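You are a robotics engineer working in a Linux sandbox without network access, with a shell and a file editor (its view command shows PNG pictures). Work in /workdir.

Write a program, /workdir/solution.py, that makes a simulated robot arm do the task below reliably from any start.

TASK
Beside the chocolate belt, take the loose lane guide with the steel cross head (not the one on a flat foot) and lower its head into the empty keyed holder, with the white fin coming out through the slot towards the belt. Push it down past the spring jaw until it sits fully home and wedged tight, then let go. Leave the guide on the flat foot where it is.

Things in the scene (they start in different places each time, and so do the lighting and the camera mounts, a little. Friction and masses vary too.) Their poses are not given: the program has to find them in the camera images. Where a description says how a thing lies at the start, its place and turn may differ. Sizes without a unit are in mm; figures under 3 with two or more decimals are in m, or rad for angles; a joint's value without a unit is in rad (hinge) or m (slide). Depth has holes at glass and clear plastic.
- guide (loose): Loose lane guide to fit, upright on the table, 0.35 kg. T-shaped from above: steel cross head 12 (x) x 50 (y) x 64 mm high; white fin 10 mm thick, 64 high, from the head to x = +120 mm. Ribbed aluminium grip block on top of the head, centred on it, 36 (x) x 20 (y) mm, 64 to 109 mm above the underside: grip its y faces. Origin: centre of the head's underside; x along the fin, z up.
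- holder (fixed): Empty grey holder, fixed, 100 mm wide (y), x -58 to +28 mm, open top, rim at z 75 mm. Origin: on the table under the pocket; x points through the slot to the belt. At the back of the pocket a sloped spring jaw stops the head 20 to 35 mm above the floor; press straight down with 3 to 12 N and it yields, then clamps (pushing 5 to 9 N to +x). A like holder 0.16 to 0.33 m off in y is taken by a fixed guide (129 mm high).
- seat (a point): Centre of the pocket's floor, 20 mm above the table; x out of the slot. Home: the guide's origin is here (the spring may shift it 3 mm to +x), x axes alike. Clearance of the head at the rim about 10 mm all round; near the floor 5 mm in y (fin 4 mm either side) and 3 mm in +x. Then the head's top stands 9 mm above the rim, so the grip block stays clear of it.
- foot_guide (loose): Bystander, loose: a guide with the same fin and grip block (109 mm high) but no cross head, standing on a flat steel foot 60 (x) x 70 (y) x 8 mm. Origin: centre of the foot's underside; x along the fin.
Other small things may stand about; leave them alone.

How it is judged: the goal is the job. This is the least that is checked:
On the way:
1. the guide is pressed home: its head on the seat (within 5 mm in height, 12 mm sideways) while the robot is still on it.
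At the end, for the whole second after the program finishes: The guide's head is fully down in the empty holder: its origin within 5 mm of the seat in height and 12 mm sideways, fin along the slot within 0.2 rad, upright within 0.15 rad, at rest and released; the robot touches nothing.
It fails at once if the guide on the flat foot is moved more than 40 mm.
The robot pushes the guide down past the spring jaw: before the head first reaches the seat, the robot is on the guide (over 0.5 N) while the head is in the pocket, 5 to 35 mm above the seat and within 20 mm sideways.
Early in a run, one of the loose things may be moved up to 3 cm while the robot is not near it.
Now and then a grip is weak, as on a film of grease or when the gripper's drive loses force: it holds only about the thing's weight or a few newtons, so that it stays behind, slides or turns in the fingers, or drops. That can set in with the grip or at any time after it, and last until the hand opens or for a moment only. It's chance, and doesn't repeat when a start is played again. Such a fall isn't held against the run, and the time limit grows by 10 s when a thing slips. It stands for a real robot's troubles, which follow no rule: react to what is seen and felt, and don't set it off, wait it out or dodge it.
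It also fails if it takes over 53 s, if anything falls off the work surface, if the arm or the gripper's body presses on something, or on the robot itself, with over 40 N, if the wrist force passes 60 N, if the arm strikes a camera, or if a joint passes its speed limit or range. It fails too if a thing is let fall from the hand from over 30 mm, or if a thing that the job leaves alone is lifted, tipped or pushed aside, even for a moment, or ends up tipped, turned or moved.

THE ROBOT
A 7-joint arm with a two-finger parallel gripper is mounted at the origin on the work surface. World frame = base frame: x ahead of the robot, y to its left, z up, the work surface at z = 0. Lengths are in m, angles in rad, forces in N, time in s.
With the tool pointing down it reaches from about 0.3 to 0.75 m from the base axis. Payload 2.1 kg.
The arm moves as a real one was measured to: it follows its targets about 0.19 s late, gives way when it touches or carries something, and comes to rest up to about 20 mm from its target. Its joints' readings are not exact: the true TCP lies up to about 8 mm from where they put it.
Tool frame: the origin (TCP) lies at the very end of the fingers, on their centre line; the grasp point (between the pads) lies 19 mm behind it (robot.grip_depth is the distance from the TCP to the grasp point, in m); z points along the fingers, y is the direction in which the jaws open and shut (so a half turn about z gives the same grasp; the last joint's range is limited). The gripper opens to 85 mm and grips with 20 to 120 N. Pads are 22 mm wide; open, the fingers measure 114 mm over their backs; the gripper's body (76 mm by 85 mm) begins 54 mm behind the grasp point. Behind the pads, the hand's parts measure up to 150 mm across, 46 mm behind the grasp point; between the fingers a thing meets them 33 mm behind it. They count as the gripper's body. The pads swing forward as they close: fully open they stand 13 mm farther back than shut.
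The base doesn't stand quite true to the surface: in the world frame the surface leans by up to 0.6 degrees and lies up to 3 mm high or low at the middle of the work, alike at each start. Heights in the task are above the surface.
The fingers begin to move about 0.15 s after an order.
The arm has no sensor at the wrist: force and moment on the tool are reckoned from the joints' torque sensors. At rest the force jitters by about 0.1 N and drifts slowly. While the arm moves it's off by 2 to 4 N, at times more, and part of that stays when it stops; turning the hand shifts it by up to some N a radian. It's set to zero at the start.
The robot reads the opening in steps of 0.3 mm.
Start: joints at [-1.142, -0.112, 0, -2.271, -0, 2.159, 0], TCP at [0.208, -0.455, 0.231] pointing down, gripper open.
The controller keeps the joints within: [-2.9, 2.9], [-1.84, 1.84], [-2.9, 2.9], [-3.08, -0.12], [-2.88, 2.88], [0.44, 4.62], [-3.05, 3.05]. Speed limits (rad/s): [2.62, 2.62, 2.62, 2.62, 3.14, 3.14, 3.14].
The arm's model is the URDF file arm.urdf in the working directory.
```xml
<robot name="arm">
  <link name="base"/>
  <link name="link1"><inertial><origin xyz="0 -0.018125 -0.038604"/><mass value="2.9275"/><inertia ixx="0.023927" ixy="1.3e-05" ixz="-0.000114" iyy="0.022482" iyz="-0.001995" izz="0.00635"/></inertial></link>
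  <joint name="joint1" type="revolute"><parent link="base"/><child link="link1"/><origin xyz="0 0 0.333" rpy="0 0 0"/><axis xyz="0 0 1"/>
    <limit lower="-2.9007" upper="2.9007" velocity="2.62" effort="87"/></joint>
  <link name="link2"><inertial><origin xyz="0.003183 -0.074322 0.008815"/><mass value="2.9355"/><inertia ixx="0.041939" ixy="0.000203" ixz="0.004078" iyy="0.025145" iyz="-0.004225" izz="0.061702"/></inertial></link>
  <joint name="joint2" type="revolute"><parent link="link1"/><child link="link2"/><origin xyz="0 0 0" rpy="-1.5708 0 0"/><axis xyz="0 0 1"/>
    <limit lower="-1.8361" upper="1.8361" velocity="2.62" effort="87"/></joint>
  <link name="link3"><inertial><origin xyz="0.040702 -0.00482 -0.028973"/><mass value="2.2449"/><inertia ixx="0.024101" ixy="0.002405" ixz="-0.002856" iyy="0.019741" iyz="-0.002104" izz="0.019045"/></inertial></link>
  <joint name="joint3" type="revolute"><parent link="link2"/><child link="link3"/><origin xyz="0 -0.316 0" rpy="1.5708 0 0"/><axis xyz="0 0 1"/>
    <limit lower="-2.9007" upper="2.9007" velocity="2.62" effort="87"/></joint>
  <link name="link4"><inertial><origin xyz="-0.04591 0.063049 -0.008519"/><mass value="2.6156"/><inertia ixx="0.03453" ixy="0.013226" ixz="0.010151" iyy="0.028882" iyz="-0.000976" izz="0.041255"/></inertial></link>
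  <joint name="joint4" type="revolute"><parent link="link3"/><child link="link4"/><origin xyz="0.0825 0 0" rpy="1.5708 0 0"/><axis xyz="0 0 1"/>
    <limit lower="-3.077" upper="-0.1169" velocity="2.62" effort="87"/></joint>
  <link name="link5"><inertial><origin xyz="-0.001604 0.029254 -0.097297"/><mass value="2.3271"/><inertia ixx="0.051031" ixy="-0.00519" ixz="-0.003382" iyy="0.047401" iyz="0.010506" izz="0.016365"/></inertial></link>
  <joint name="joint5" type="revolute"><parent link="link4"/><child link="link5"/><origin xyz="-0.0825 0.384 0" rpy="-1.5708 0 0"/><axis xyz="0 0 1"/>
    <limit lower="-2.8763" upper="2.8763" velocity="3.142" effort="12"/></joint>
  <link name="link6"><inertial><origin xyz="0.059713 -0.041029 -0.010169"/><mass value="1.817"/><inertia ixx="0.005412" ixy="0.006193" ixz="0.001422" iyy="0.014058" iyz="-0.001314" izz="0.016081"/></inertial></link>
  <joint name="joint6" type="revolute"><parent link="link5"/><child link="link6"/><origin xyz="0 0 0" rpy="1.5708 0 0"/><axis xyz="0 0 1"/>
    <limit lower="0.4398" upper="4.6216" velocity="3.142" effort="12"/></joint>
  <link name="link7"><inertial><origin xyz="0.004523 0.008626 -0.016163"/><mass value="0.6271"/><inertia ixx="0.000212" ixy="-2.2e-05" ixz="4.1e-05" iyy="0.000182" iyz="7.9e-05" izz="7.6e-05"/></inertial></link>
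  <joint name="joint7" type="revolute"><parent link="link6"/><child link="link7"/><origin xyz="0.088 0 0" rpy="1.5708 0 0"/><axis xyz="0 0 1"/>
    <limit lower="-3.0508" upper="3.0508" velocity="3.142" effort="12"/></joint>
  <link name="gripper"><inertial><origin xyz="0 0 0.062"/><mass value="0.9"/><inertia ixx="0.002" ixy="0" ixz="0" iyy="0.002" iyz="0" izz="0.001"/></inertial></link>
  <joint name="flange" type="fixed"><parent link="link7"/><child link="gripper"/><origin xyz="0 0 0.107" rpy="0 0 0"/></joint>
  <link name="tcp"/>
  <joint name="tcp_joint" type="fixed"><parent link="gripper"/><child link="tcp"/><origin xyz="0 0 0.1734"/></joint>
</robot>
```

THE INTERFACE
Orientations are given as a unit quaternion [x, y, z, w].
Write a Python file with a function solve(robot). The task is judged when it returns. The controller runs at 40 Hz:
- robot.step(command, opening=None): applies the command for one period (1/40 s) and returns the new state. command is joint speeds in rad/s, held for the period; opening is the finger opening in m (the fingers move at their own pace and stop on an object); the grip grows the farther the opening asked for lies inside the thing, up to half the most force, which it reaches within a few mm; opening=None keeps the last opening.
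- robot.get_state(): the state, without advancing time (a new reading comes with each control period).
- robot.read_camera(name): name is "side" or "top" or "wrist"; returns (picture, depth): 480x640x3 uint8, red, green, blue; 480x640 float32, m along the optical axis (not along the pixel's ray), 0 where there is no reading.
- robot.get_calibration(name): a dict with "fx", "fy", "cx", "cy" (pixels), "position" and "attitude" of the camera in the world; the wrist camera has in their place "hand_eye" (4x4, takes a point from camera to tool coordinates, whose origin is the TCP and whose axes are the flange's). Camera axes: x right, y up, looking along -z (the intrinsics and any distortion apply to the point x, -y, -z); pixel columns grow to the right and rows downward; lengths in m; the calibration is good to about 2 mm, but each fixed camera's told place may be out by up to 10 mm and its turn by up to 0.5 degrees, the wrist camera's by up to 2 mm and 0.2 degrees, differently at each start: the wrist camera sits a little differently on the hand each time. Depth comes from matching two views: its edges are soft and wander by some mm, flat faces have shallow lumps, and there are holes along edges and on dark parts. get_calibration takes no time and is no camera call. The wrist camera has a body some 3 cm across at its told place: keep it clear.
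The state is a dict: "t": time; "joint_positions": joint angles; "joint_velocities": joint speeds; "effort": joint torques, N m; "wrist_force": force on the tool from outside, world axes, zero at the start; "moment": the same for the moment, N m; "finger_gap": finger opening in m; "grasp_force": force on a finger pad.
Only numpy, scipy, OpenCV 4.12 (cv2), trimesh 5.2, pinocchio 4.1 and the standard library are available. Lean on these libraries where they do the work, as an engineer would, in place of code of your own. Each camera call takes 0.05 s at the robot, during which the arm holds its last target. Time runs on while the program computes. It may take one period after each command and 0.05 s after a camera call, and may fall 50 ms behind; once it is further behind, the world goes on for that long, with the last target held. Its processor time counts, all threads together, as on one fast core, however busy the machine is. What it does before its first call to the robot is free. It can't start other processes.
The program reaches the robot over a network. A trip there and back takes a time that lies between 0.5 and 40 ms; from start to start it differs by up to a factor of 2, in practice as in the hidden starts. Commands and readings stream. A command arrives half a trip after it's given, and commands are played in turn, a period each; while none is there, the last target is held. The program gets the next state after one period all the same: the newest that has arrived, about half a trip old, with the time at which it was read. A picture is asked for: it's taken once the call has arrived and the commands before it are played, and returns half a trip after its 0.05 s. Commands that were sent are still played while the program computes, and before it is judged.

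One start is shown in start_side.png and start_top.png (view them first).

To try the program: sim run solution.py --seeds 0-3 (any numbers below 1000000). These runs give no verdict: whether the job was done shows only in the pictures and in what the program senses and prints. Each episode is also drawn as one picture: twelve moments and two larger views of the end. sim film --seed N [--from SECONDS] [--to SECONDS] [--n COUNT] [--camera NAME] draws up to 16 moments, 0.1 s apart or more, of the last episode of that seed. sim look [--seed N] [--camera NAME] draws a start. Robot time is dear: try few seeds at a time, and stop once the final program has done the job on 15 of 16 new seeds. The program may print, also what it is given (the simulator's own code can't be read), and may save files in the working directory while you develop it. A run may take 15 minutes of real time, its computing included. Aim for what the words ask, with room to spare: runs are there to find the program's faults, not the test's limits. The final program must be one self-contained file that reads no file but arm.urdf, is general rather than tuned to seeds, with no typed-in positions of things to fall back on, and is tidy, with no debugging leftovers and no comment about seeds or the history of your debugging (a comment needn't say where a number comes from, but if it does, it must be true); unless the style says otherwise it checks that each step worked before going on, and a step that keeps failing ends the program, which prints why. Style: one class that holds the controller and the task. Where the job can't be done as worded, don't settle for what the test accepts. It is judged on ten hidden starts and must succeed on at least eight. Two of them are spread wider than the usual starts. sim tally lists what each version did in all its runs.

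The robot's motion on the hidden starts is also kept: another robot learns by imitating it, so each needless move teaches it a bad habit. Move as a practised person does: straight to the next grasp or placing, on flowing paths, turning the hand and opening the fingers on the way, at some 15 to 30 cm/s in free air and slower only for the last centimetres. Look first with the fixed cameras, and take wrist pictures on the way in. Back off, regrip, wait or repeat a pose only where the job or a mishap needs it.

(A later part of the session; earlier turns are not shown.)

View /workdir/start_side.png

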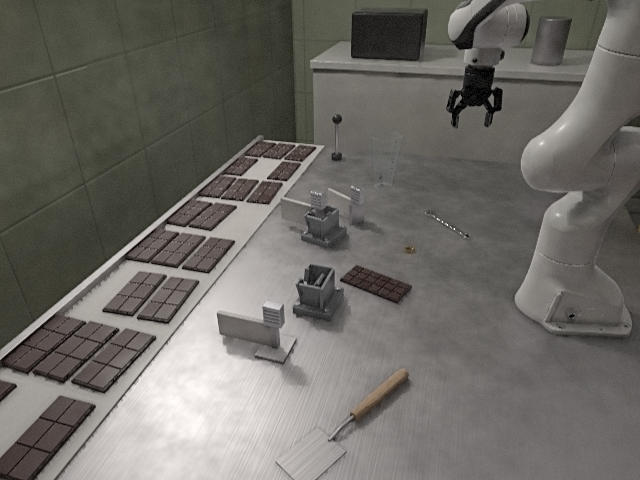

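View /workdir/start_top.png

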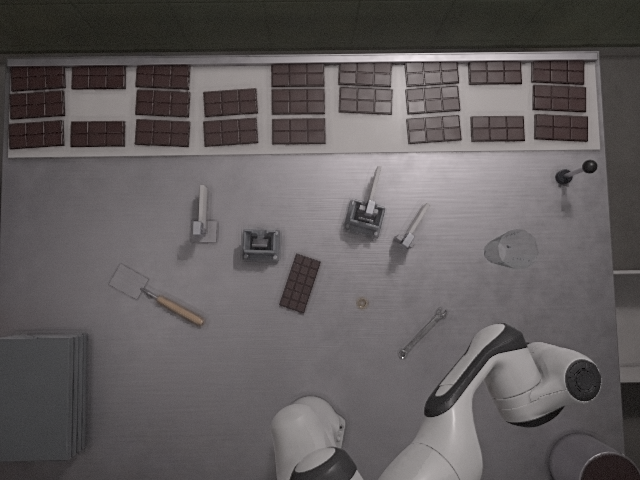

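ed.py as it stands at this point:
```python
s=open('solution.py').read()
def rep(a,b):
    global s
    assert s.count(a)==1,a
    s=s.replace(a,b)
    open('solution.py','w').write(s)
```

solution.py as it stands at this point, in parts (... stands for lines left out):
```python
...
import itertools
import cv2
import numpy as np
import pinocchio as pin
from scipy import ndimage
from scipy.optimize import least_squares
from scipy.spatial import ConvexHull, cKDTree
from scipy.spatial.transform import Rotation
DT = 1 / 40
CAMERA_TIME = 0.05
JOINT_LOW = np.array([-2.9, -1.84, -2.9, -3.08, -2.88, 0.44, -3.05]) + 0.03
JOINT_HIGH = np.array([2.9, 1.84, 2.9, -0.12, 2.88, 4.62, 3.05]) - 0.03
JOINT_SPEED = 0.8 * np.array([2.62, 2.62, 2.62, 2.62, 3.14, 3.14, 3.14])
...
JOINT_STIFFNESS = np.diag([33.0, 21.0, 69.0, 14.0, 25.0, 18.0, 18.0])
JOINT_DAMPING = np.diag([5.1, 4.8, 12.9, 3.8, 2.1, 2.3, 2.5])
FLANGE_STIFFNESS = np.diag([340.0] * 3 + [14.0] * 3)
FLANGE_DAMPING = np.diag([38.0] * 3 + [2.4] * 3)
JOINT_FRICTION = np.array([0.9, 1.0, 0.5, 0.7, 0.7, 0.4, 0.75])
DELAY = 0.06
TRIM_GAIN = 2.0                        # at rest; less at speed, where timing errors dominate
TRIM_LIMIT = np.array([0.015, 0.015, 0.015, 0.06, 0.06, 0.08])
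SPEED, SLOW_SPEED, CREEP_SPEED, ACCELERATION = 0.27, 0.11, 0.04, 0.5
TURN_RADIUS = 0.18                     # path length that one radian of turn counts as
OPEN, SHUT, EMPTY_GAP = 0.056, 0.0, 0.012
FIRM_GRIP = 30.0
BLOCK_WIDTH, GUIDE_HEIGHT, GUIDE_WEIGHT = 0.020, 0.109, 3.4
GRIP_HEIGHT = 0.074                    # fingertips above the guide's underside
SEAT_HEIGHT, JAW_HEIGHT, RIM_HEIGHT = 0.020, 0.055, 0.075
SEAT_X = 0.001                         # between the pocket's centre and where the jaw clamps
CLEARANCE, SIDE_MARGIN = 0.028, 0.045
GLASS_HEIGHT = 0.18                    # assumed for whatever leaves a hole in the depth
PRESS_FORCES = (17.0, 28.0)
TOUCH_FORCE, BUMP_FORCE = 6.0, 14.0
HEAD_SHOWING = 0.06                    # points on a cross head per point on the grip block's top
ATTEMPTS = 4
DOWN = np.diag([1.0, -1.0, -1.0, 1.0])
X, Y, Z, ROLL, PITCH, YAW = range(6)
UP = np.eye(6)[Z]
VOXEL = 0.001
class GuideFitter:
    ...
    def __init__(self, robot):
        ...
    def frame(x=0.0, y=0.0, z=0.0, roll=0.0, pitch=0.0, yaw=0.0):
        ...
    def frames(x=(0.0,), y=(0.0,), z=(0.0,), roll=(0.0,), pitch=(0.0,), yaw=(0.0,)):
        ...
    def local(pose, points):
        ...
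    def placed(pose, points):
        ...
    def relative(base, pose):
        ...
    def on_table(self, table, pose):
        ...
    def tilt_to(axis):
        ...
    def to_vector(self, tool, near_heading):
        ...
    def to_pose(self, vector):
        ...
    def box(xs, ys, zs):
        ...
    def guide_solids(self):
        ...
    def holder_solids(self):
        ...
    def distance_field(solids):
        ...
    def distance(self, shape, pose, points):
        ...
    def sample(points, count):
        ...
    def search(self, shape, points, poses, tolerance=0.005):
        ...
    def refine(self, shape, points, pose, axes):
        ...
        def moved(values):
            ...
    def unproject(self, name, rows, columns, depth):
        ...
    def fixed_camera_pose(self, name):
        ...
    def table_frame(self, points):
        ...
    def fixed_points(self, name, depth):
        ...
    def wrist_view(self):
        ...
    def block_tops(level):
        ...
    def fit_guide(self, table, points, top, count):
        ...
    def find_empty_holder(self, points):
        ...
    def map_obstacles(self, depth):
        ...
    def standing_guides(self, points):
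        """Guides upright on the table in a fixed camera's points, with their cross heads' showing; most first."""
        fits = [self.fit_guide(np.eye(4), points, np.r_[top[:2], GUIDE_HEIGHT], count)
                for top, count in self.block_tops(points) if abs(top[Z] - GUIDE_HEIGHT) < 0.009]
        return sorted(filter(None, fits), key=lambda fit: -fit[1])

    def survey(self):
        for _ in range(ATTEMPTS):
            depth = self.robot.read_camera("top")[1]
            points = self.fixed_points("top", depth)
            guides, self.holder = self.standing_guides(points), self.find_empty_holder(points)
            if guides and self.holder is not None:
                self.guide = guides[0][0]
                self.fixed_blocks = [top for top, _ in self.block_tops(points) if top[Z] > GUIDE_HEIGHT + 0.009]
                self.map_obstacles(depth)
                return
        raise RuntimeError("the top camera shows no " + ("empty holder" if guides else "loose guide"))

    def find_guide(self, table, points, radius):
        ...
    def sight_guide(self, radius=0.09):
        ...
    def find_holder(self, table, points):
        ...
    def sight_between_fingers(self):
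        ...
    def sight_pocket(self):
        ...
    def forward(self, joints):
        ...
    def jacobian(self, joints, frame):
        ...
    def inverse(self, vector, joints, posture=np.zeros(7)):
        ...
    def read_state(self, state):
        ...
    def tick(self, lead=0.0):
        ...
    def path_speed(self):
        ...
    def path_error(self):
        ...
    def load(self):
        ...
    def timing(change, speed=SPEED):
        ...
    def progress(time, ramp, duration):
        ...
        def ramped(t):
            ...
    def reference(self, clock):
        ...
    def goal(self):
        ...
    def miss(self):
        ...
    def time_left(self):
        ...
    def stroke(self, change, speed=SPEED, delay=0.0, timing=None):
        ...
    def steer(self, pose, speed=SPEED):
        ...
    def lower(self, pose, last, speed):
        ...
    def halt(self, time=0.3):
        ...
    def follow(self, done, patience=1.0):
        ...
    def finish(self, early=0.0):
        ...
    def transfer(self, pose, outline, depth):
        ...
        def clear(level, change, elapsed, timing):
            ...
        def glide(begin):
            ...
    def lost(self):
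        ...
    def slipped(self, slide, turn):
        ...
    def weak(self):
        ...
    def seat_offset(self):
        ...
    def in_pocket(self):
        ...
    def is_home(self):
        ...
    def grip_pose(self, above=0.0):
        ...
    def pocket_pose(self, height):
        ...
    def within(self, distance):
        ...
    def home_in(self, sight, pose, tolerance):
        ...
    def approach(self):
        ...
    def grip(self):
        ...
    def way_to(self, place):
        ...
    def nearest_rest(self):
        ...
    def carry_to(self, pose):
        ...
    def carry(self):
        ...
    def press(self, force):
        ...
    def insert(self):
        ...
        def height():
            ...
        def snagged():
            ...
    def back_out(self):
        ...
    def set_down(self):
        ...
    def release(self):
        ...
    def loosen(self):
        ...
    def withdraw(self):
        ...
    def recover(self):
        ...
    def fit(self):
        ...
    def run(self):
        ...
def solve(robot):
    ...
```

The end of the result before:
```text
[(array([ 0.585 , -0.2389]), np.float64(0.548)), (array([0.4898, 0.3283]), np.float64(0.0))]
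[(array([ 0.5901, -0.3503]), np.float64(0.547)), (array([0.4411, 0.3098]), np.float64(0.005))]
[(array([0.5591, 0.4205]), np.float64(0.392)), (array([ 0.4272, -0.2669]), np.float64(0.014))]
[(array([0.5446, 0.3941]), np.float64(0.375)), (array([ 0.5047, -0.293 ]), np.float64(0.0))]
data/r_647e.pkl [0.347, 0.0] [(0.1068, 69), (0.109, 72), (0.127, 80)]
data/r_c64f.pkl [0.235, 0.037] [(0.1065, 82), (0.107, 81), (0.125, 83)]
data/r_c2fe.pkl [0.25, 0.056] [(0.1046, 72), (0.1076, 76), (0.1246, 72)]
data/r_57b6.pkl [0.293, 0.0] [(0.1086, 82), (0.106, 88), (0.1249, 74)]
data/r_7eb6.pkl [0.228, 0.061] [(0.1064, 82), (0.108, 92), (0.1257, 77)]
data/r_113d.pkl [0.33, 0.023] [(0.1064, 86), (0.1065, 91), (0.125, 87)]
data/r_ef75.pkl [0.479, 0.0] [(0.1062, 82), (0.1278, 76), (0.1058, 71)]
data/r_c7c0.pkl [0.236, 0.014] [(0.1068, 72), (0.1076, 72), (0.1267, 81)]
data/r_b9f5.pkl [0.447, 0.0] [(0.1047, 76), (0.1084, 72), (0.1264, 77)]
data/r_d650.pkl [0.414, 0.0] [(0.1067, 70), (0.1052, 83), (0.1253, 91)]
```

```bash
cd /workdir; python3 - <<'E'
from ed import rep
rep("if abs(top[Z] - GUIDE_HEIGHT) < 0.009]","if -0.012 < top[Z] - GUIDE_HEIGHT < 0.008]")
rep("if top[Z] > GUIDE_HEIGHT + 0.009]","if top[Z] > GUIDE_HEIGHT + 0.008]")
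E
(cat solution.py harness.py fault.py; echo "PLAN={'629b':('drop',.65),'57b6':('drop',.85),'113d':('drop',2.6),'d650':('weak',1.5)}") > dev.py; for s in 3-4 6-7; do sim run dev.py --seeds $s; done > o.txt; grep -Ev "find_holder|survey" o.txt | cut -c1-170
```

```text
seed 3: ran (9.06 s, 0.08 s of it while the program computed)
  peaks (forces smoothed over 0.04 s; joint_speed as a share of its limit): {'wrist_N': 6.13, 'joint_speed': 0.36}
  printed:
    3.56 sight_guide True 18ms (array([ 0.5695,  0.3836,  0.0044,  0.0106,  0.0175, -2.8826]), array([ 0.0269,  0.0664, -0.0655, -0.0031,  0.001 ,  0.3568]))
    3.97 sight_guide True 16ms (array([ 0.5714,  0.3801,  0.0047,  0.0096,  0.0179, -2.8956]), array([ 0.0028, -0.002 , -0.0185, -0.004 , -0.0016, -0.0109]))
    4.49 sight_guide True 15ms (array([ 0.5695,  0.382 ,  0.0055,  0.0083,  0.0178, -2.8859]), array([-0.0009,  0.001 , -0.0286,  0.0033, -0.0005, -0.0032]))
    4.69 approach True 270ms (0.0559, 0.0)
    5.14 grip True 26ms (0.0195, 58.7)
    5.62 sight_between_fingers True 16ms [ 0.0016  0.      0.0713  0.     -0.0016  0.    ]
    5.80 FAULT drop [0.5685 0.3827 0.1625]
    6.08 sight_between_fingers True 15ms [ 0.0018  0.      0.0788  0.     -0.002   0.    ]
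    6.08 carry False 91ms (0.0258, 0.0)
    6.21 sight_between_fingers False 14ms [ 0.0018  0.      0.0788  0.     -0.002   0.    ]
    6.21 set_down False 18ms (0.0116, 0.0)
    Try 1: the guide slipped or would not go home.
    6.89 sight_guide False 15ms (array([ 0.5761,  0.33  ,  0.1624, -0.0089,  0.0269,  3.0796]), array([-0.0019, -0.0003,  0.0013, -0.004 ,  0.0041,  0.0145]))
    7.60 sight_guide False 12ms (array([ 0.5761,  0.33  ,  0.1624, -0.0089,  0.0269,  3.0796]), array([ 0.0014,  0.0022, -0.0031,  0.0091, -0.0032,  0.0048]))
    Stopped: no upright guide with a cross head can be seen; it may have fallen over
    log 629b
seed 4: ran (7.07 s, 0.13 s of it while the program computed)
  peaks (forces smoothed over 0.04 s; joint_speed as a share of its limit): {'wrist_N': 5.97, 'joint_speed': 0.23}
  printed:
    1.23 sight_guide True 18ms (array([ 0.4683, -0.3526,  0.0027, -0.0199, -0.0022, -0.0084]), array([ 0.0671,  0.0296, -0.0643, -0.0039, -0.0001,  0.2922]))
    1.59 sight_guide True 17ms (array([ 0.4689, -0.3544,  0.0035, -0.0205, -0.005 , -0.0143]), array([ 0.004 ,  0.0006, -0.0217, -0.0068,  0.0028,  0.0109]))
    2.12 sight_guide True 16ms (array([ 0.469 , -0.3535,  0.0035, -0.0185, -0.0063, -0.0163]), array([-0.0008, -0.0001, -0.0275, -0.0016,  0.0036, -0.0014]))
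    2.33 approach True 147ms (0.0559, 0.0)
    2.77 grip True 25ms (0.0195, 58.9)
    3.28 sight_between_fingers True 17ms [-0.001   0.      0.0706 -0.     -0.0005  0.    ]
    3.63 FAULT drop [ 0.4852 -0.2968  0.2077]
    3.73 sight_between_fingers True 19ms [-0.0011  0.      0.0706 -0.     -0.002   0.    ]
    3.83 carry False 99ms (0.0219, 0.0)
    3.96 sight_between_fingers True 29ms [-0.0125  0.      0.0645  0.      0.0021  0.    ]
    4.06 set_down False 37ms (0.0088, 0.0)
    Try 1: the guide slipped or would not go home.
    4.73 sight_guide False 53ms (array([ 0.506 , -0.1988,  0.1738, -0.023 , -0.0191, -0.0788]), array([ 0.0024, -0.0001,  0.001 , -0.0007, -0.0123, -0.0007]))
    5.61 sight_guide False 48ms (array([ 0.506 , -0.1988,  0.1738, -0.023 , -0.0191, -0.0788]), array([-0.0008, -0.0002,  0.0009,  0.0021,  0.0046,  0.0057]))
    Stopped: no upright guide with a cross head can be seen; it may have fallen over
    log 57b6
seed 3 drawn, picture: /workdir/pics/film_26_3.png
seed 4 drawn, picture: /workdir/pics/film_26_4.png
2 run
seed 6: ran (12.62 s, 0.41 s of it while the program computed)
  peaks (forces smoothed over 0.04 s; joint_speed as a share of its limit): {'wrist_N': 22.77, 'joint_speed': 0.28}
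  printed:
    1.70 sight_guide True 19ms (array([ 0.5407, -0.2422,  0.0064,  0.0027, -0.0204, -1.4456]), array([ 0.0571,  0.0371, -0.0636, -0.0017,  0.0006, -0.0527]))
    2.00 sight_guide True 19ms (array([ 0.5422, -0.2442,  0.0084,  0.0052, -0.0194, -1.4476]), array([ 0.0032,  0.0053, -0.0243, -0.0101, -0.0015,  0.0091]))
    2.56 sight_guide True 19ms (array([ 0.544 , -0.2419,  0.0075,  0.0067, -0.0189, -1.444 ]), array([-0.0012, -0.0004, -0.0269,  0.0012,  0.0024,  0.0039]))
    2.76 approach True 179ms (0.0559, 0.0)
    3.21 grip True 25ms (0.0192, 60.6)
    3.72 sight_between_fingers True 15ms [-0.0015 -0.      0.0716  0.     -0.0035  0.    ]
    4.17 sight_between_fingers True 17ms [-0.0015 -0.      0.0716  0.     -0.0039  0.    ]
    4.63 sight_between_fingers True 15ms [-0.0016 -0.      0.0717  0.     -0.0049  0.    ]
    5.09 sight_between_fingers True 16ms [-0.0015  0.      0.0716  0.     -0.0038  0.    ]
    5.24 sight_between_fingers True 17ms [-0.0016  0.      0.0717  0.     -0.0046  0.    ]
    5.55 sight_between_fingers True 18ms [-0.0016  0.      0.0717  0.     -0.0046  0.    ]
    5.55 carry True 266ms (0.0192, 60.6)
    5.83 FAULT drop [0.57   0.2034 0.1754]
    5.98 sight_between_fingers True 18ms [-0.0016  0.      0.0717  0.     -0.0043  0.    ]
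    6.28 insert False 94ms (0.0103, 0.0)
    Try 1: the guide slipped or would not go home.
    7.04 sight_guide True 85ms (array([ 0.5724,  0.1996,  0.0262, -0.016 , -0.0171, -0.0335]), array([ 0.0011,  0.0004,  0.0059, -0.0012, -0.0043,  0.0033]))
    7.04 recover False 116ms (0.0559, 0.0)
    7.26 sight_guide True 67ms (array([ 0.5725,  0.1998,  0.0265, -0.0151, -0.0168, -0.0336]), array([ 0.    ,  0.0018,  0.0123, -0.0043,  0.0038,  0.0039]))
    7.56 sight_guide True 64ms (array([ 0.5725,  0.1994,  0.0266, -0.0052, -0.0163, -0.0201]), array([-0.0009, -0.0001,  0.0063,  0.0016,  0.0042,  0.0005]))
    8.15 sight_guide True 65ms (array([ 0.5722,  0.1994,  0.0265, -0.0223, -0.0175, -0.0378]), array([ 0.0016,  0.0027, -0.0212,  0.0064, -0.0009,  0.0011]))
    8.26 approach True 243ms (0.0559, 0.0)
    8.71 grip True 32ms (0.0192, 60.5)
    9.86 press False 34ms (np.float64(17.5), np.float64(17.6), array([-0.001 , -0.0014,  0.0012,  0.0025, -0.0005,  0.0043]))
    9.99 sight_between_fingers True 17ms [ 0.0004  0.      0.0702 -0.     -0.0035  0.    ]
    9.99 is_home True 0ms [ 0.002   0.0011 -0.0002 -0.003   0.0009  0.0029]
    9.99 insert True 116ms (0.0192, 64.0)
    10.44 release False 34ms (0.0389, 0.0)
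    11.18 sight_guide True 67ms (array([ 0.5724,  0.2017,  0.0257, -0.0006, -0.0177, -0.0388]), array([ 0.0003,  0.0013, -0.001 ,  0.0026,  0.0014,  0.0031]))
    11.29 is_home True 0ms [ 0.002   0.0032 -0.0003  0.0082  0.0009  0.0033]
    The guide is home and released.
    log 113d
seed 7: ran (28.12 s, 0.08 s of it while the program computed)
  peaks (forces smoothed over 0.04 s; joint_speed as a share of its limit): {'wrist_N': 20.86, 'joint_speed': 0.35}
  printed:
    3.43 sight_guide True 19ms (array([ 0.4836,  0.3546,  0.0041, -0.0183, -0.01  ,  0.7986]), array([ 0.0248,  0.0663, -0.0658, -0.0054, -0.0035,  0.1602]))
    3.69 sight_guide True 16ms (array([ 0.4853,  0.3537,  0.0045, -0.0175, -0.012 ,  0.8146]), array([-0.0013,  0.0033, -0.0319, -0.0106, -0.0194,  0.049 ]))
    4.25 sight_guide True 20ms (array([ 0.4829,  0.3571,  0.0048, -0.0139, -0.0146,  0.7933]), array([-0.0005, -0.0029, -0.0255, -0.0032, -0.0007, -0.0029]))
    4.42 approach True 264ms (0.0559, 0.0)
    4.88 grip True 27ms (0.0195, 59.2)
    5.36 sight_between_fingers True 17ms [-0.0029 -0.      0.0707  0.     -0.0025  0.    ]
    5.82 sight_between_fingers True 18ms [-0.0028 -0.      0.0707  0.     -0.0016  0.    ]
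    6.28 sight_between_fingers True 18ms [-0.0029 -0.      0.0707  0.     -0.0032  0.    ]
    6.40 FAULT weak [0.5304 0.1208 0.2349]
    6.60 carry False 172ms (0.0198, 21.7)
    6.73 sight_between_fingers True 18ms [-0.0028 -0.      0.0706  0.     -0.0017  0.    ]
    8.33 press False 26ms (np.float64(9.7), np.float64(6.3), array([ 0.0005,  0.0023, -0.0008,  0.0072,  0.002 , -0.0032]))
    8.47 sight_between_fingers True 20ms [-0.0018 -0.      0.0707  0.      0.0088  0.    ]
    8.47 set_down True 126ms (0.0201, 7.9)
    8.84 release False 20ms (0.0395, 0.0)
    9.07 sight_between_fingers True 18ms ('free', array([ 0.549 ,  0.0303,  0.0052, -0.0074, -0.0135,  0.1495]))
    9.43 loosen True 64ms (0.0559, 0.0)
    Try 1: the guide slipped or would not go home.
    9.88 grip True 19ms (0.0195, 59.6)
    10.38 sight_between_fingers True 17ms [0.001  0.     0.0711 0.     0.0068 0.    ]
    10.77 sight_between_fingers True 14ms [0.0011 0.     0.0711 0.     0.0081 0.    ]
    11.05 sight_between_fingers True 15ms [0.0011 0.     0.0711 0.     0.007  0.    ]
    11.05 carry True 138ms (0.0195, 59.4)
    11.48 sight_between_fingers True 15ms [0.0011 0.     0.0711 0.     0.007  0.    ]
    12.58 press False 7ms (np.float64(15.9), np.float64(-2.5), array([-0.0012,  0.0007, -0.0243, -0.0036,  0.0029,  0.0011]))
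    12.72 sight_between_fingers True 15ms [0.0006 0.     0.0711 0.     0.0026 0.    ]
    12.72 is_home False 0ms [ 0.0026 -0.0011  0.0246  0.0037  0.0011  0.0035]
    15.22 press False 136ms (np.float64(-1.1), np.float64(-208.2), array([ 0.0045, -0.001 , -0.4076,  0.0431,  0.4757, -0.014 ]))
    15.35 sight_between_fingers True 16ms [ 0.0011  0.      0.071  -0.      0.0075  0.    ]
    15.35 insert False 356ms (0.0195, 59.9)
    16.06 sight_between_fingers True 17ms [ 0.001  -0.      0.0711  0.      0.0048  0.    ]
    17.09 sight_between_fingers True 18ms [ 0.0012  0.      0.071  -0.      0.0081  0.    ]
    17.35 sight_between_fingers True 16ms [ 0.001   0.      0.0711 -0.      0.0068  0.    ]
    17.56 sight_between_fingers True 16ms [ 0.0011  0.      0.0709 -0.      0.0067  0.    ]
    17.77 sight_between_fingers True 18ms [ 0.001   0.      0.0711 -0.      0.0057  0.    ]
    17.98 sight_between_fingers True 19ms [ 0.001   0.      0.071  -0.      0.0061  0.    ]
    18.18 sight_between_fingers True 15ms [ 0.0011  0.      0.0711 -0.      0.0072  0.    ]
    18.39 sight_between_fingers True 17ms [ 0.001  -0.      0.071  -0.      0.0066  0.    ]
    18.47 carry False 374ms (0.0195, 59.9)
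    18.60 sight_between_fingers True 19ms [ 0.0011 -0.      0.071  -0.      0.0068  0.    ]
    21.82 press False 82ms (np.float64(0.8), np.float64(-26.4), array([-0.0031,  0.0004, -0.0407,  0.0017,  0.0095,  0.0002]))
    21.96 sight_between_fingers True 19ms [ 0.0011  0.      0.0711 -0.      0.0075  0.    ]
    21.96 set_down True 184ms (0.0195, 59.8)
    22.28 release False 19ms (0.0389, 0.0)
    22.54 sight_between_fingers True 30ms ('free', array([ 0.5332,  0.0218,  0.0497, -0.0024, -0.0151,  0.1441]))
    22.89 loosen True 69ms (0.0559, 0.0)
    Try 2: the guide slipped or would not go home.
    23.77 grip False 39ms (0.0, 0.0)
    24.22 release False 21ms (0.0383, 0.0)
    24.48 sight_between_fingers True 26ms ('free', array([ 0.534 ,  0.0215,  0.0503, -0.0024, -0.0173,  0.1441]))
    24.85 loosen True 76ms (0.0559, 0.0)
    Try 3: the fingers got no firm grip.
    25.70 grip False 47ms (0.0, 0.0)
    26.15 release False 25ms (0.0383, 0.0)
    26.41 sight_between_fingers True 25ms ('free', array([ 0.5339,  0.0222,  0.0502, -0.0024, -0.0175,  0.1441]))
    26.78 loosen True 81ms (0.0559, 0.0)
    Try 4: the fingers got no firm grip.
    Stopped: gave up after 4 tries; in the last, the fingers got no firm grip
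    log d650
seed 6 drawn, picture: /workdir/pics/film_28_6.png
seed 7 drawn, picture: /workdir/pics/film_28_7.png
2 run
```

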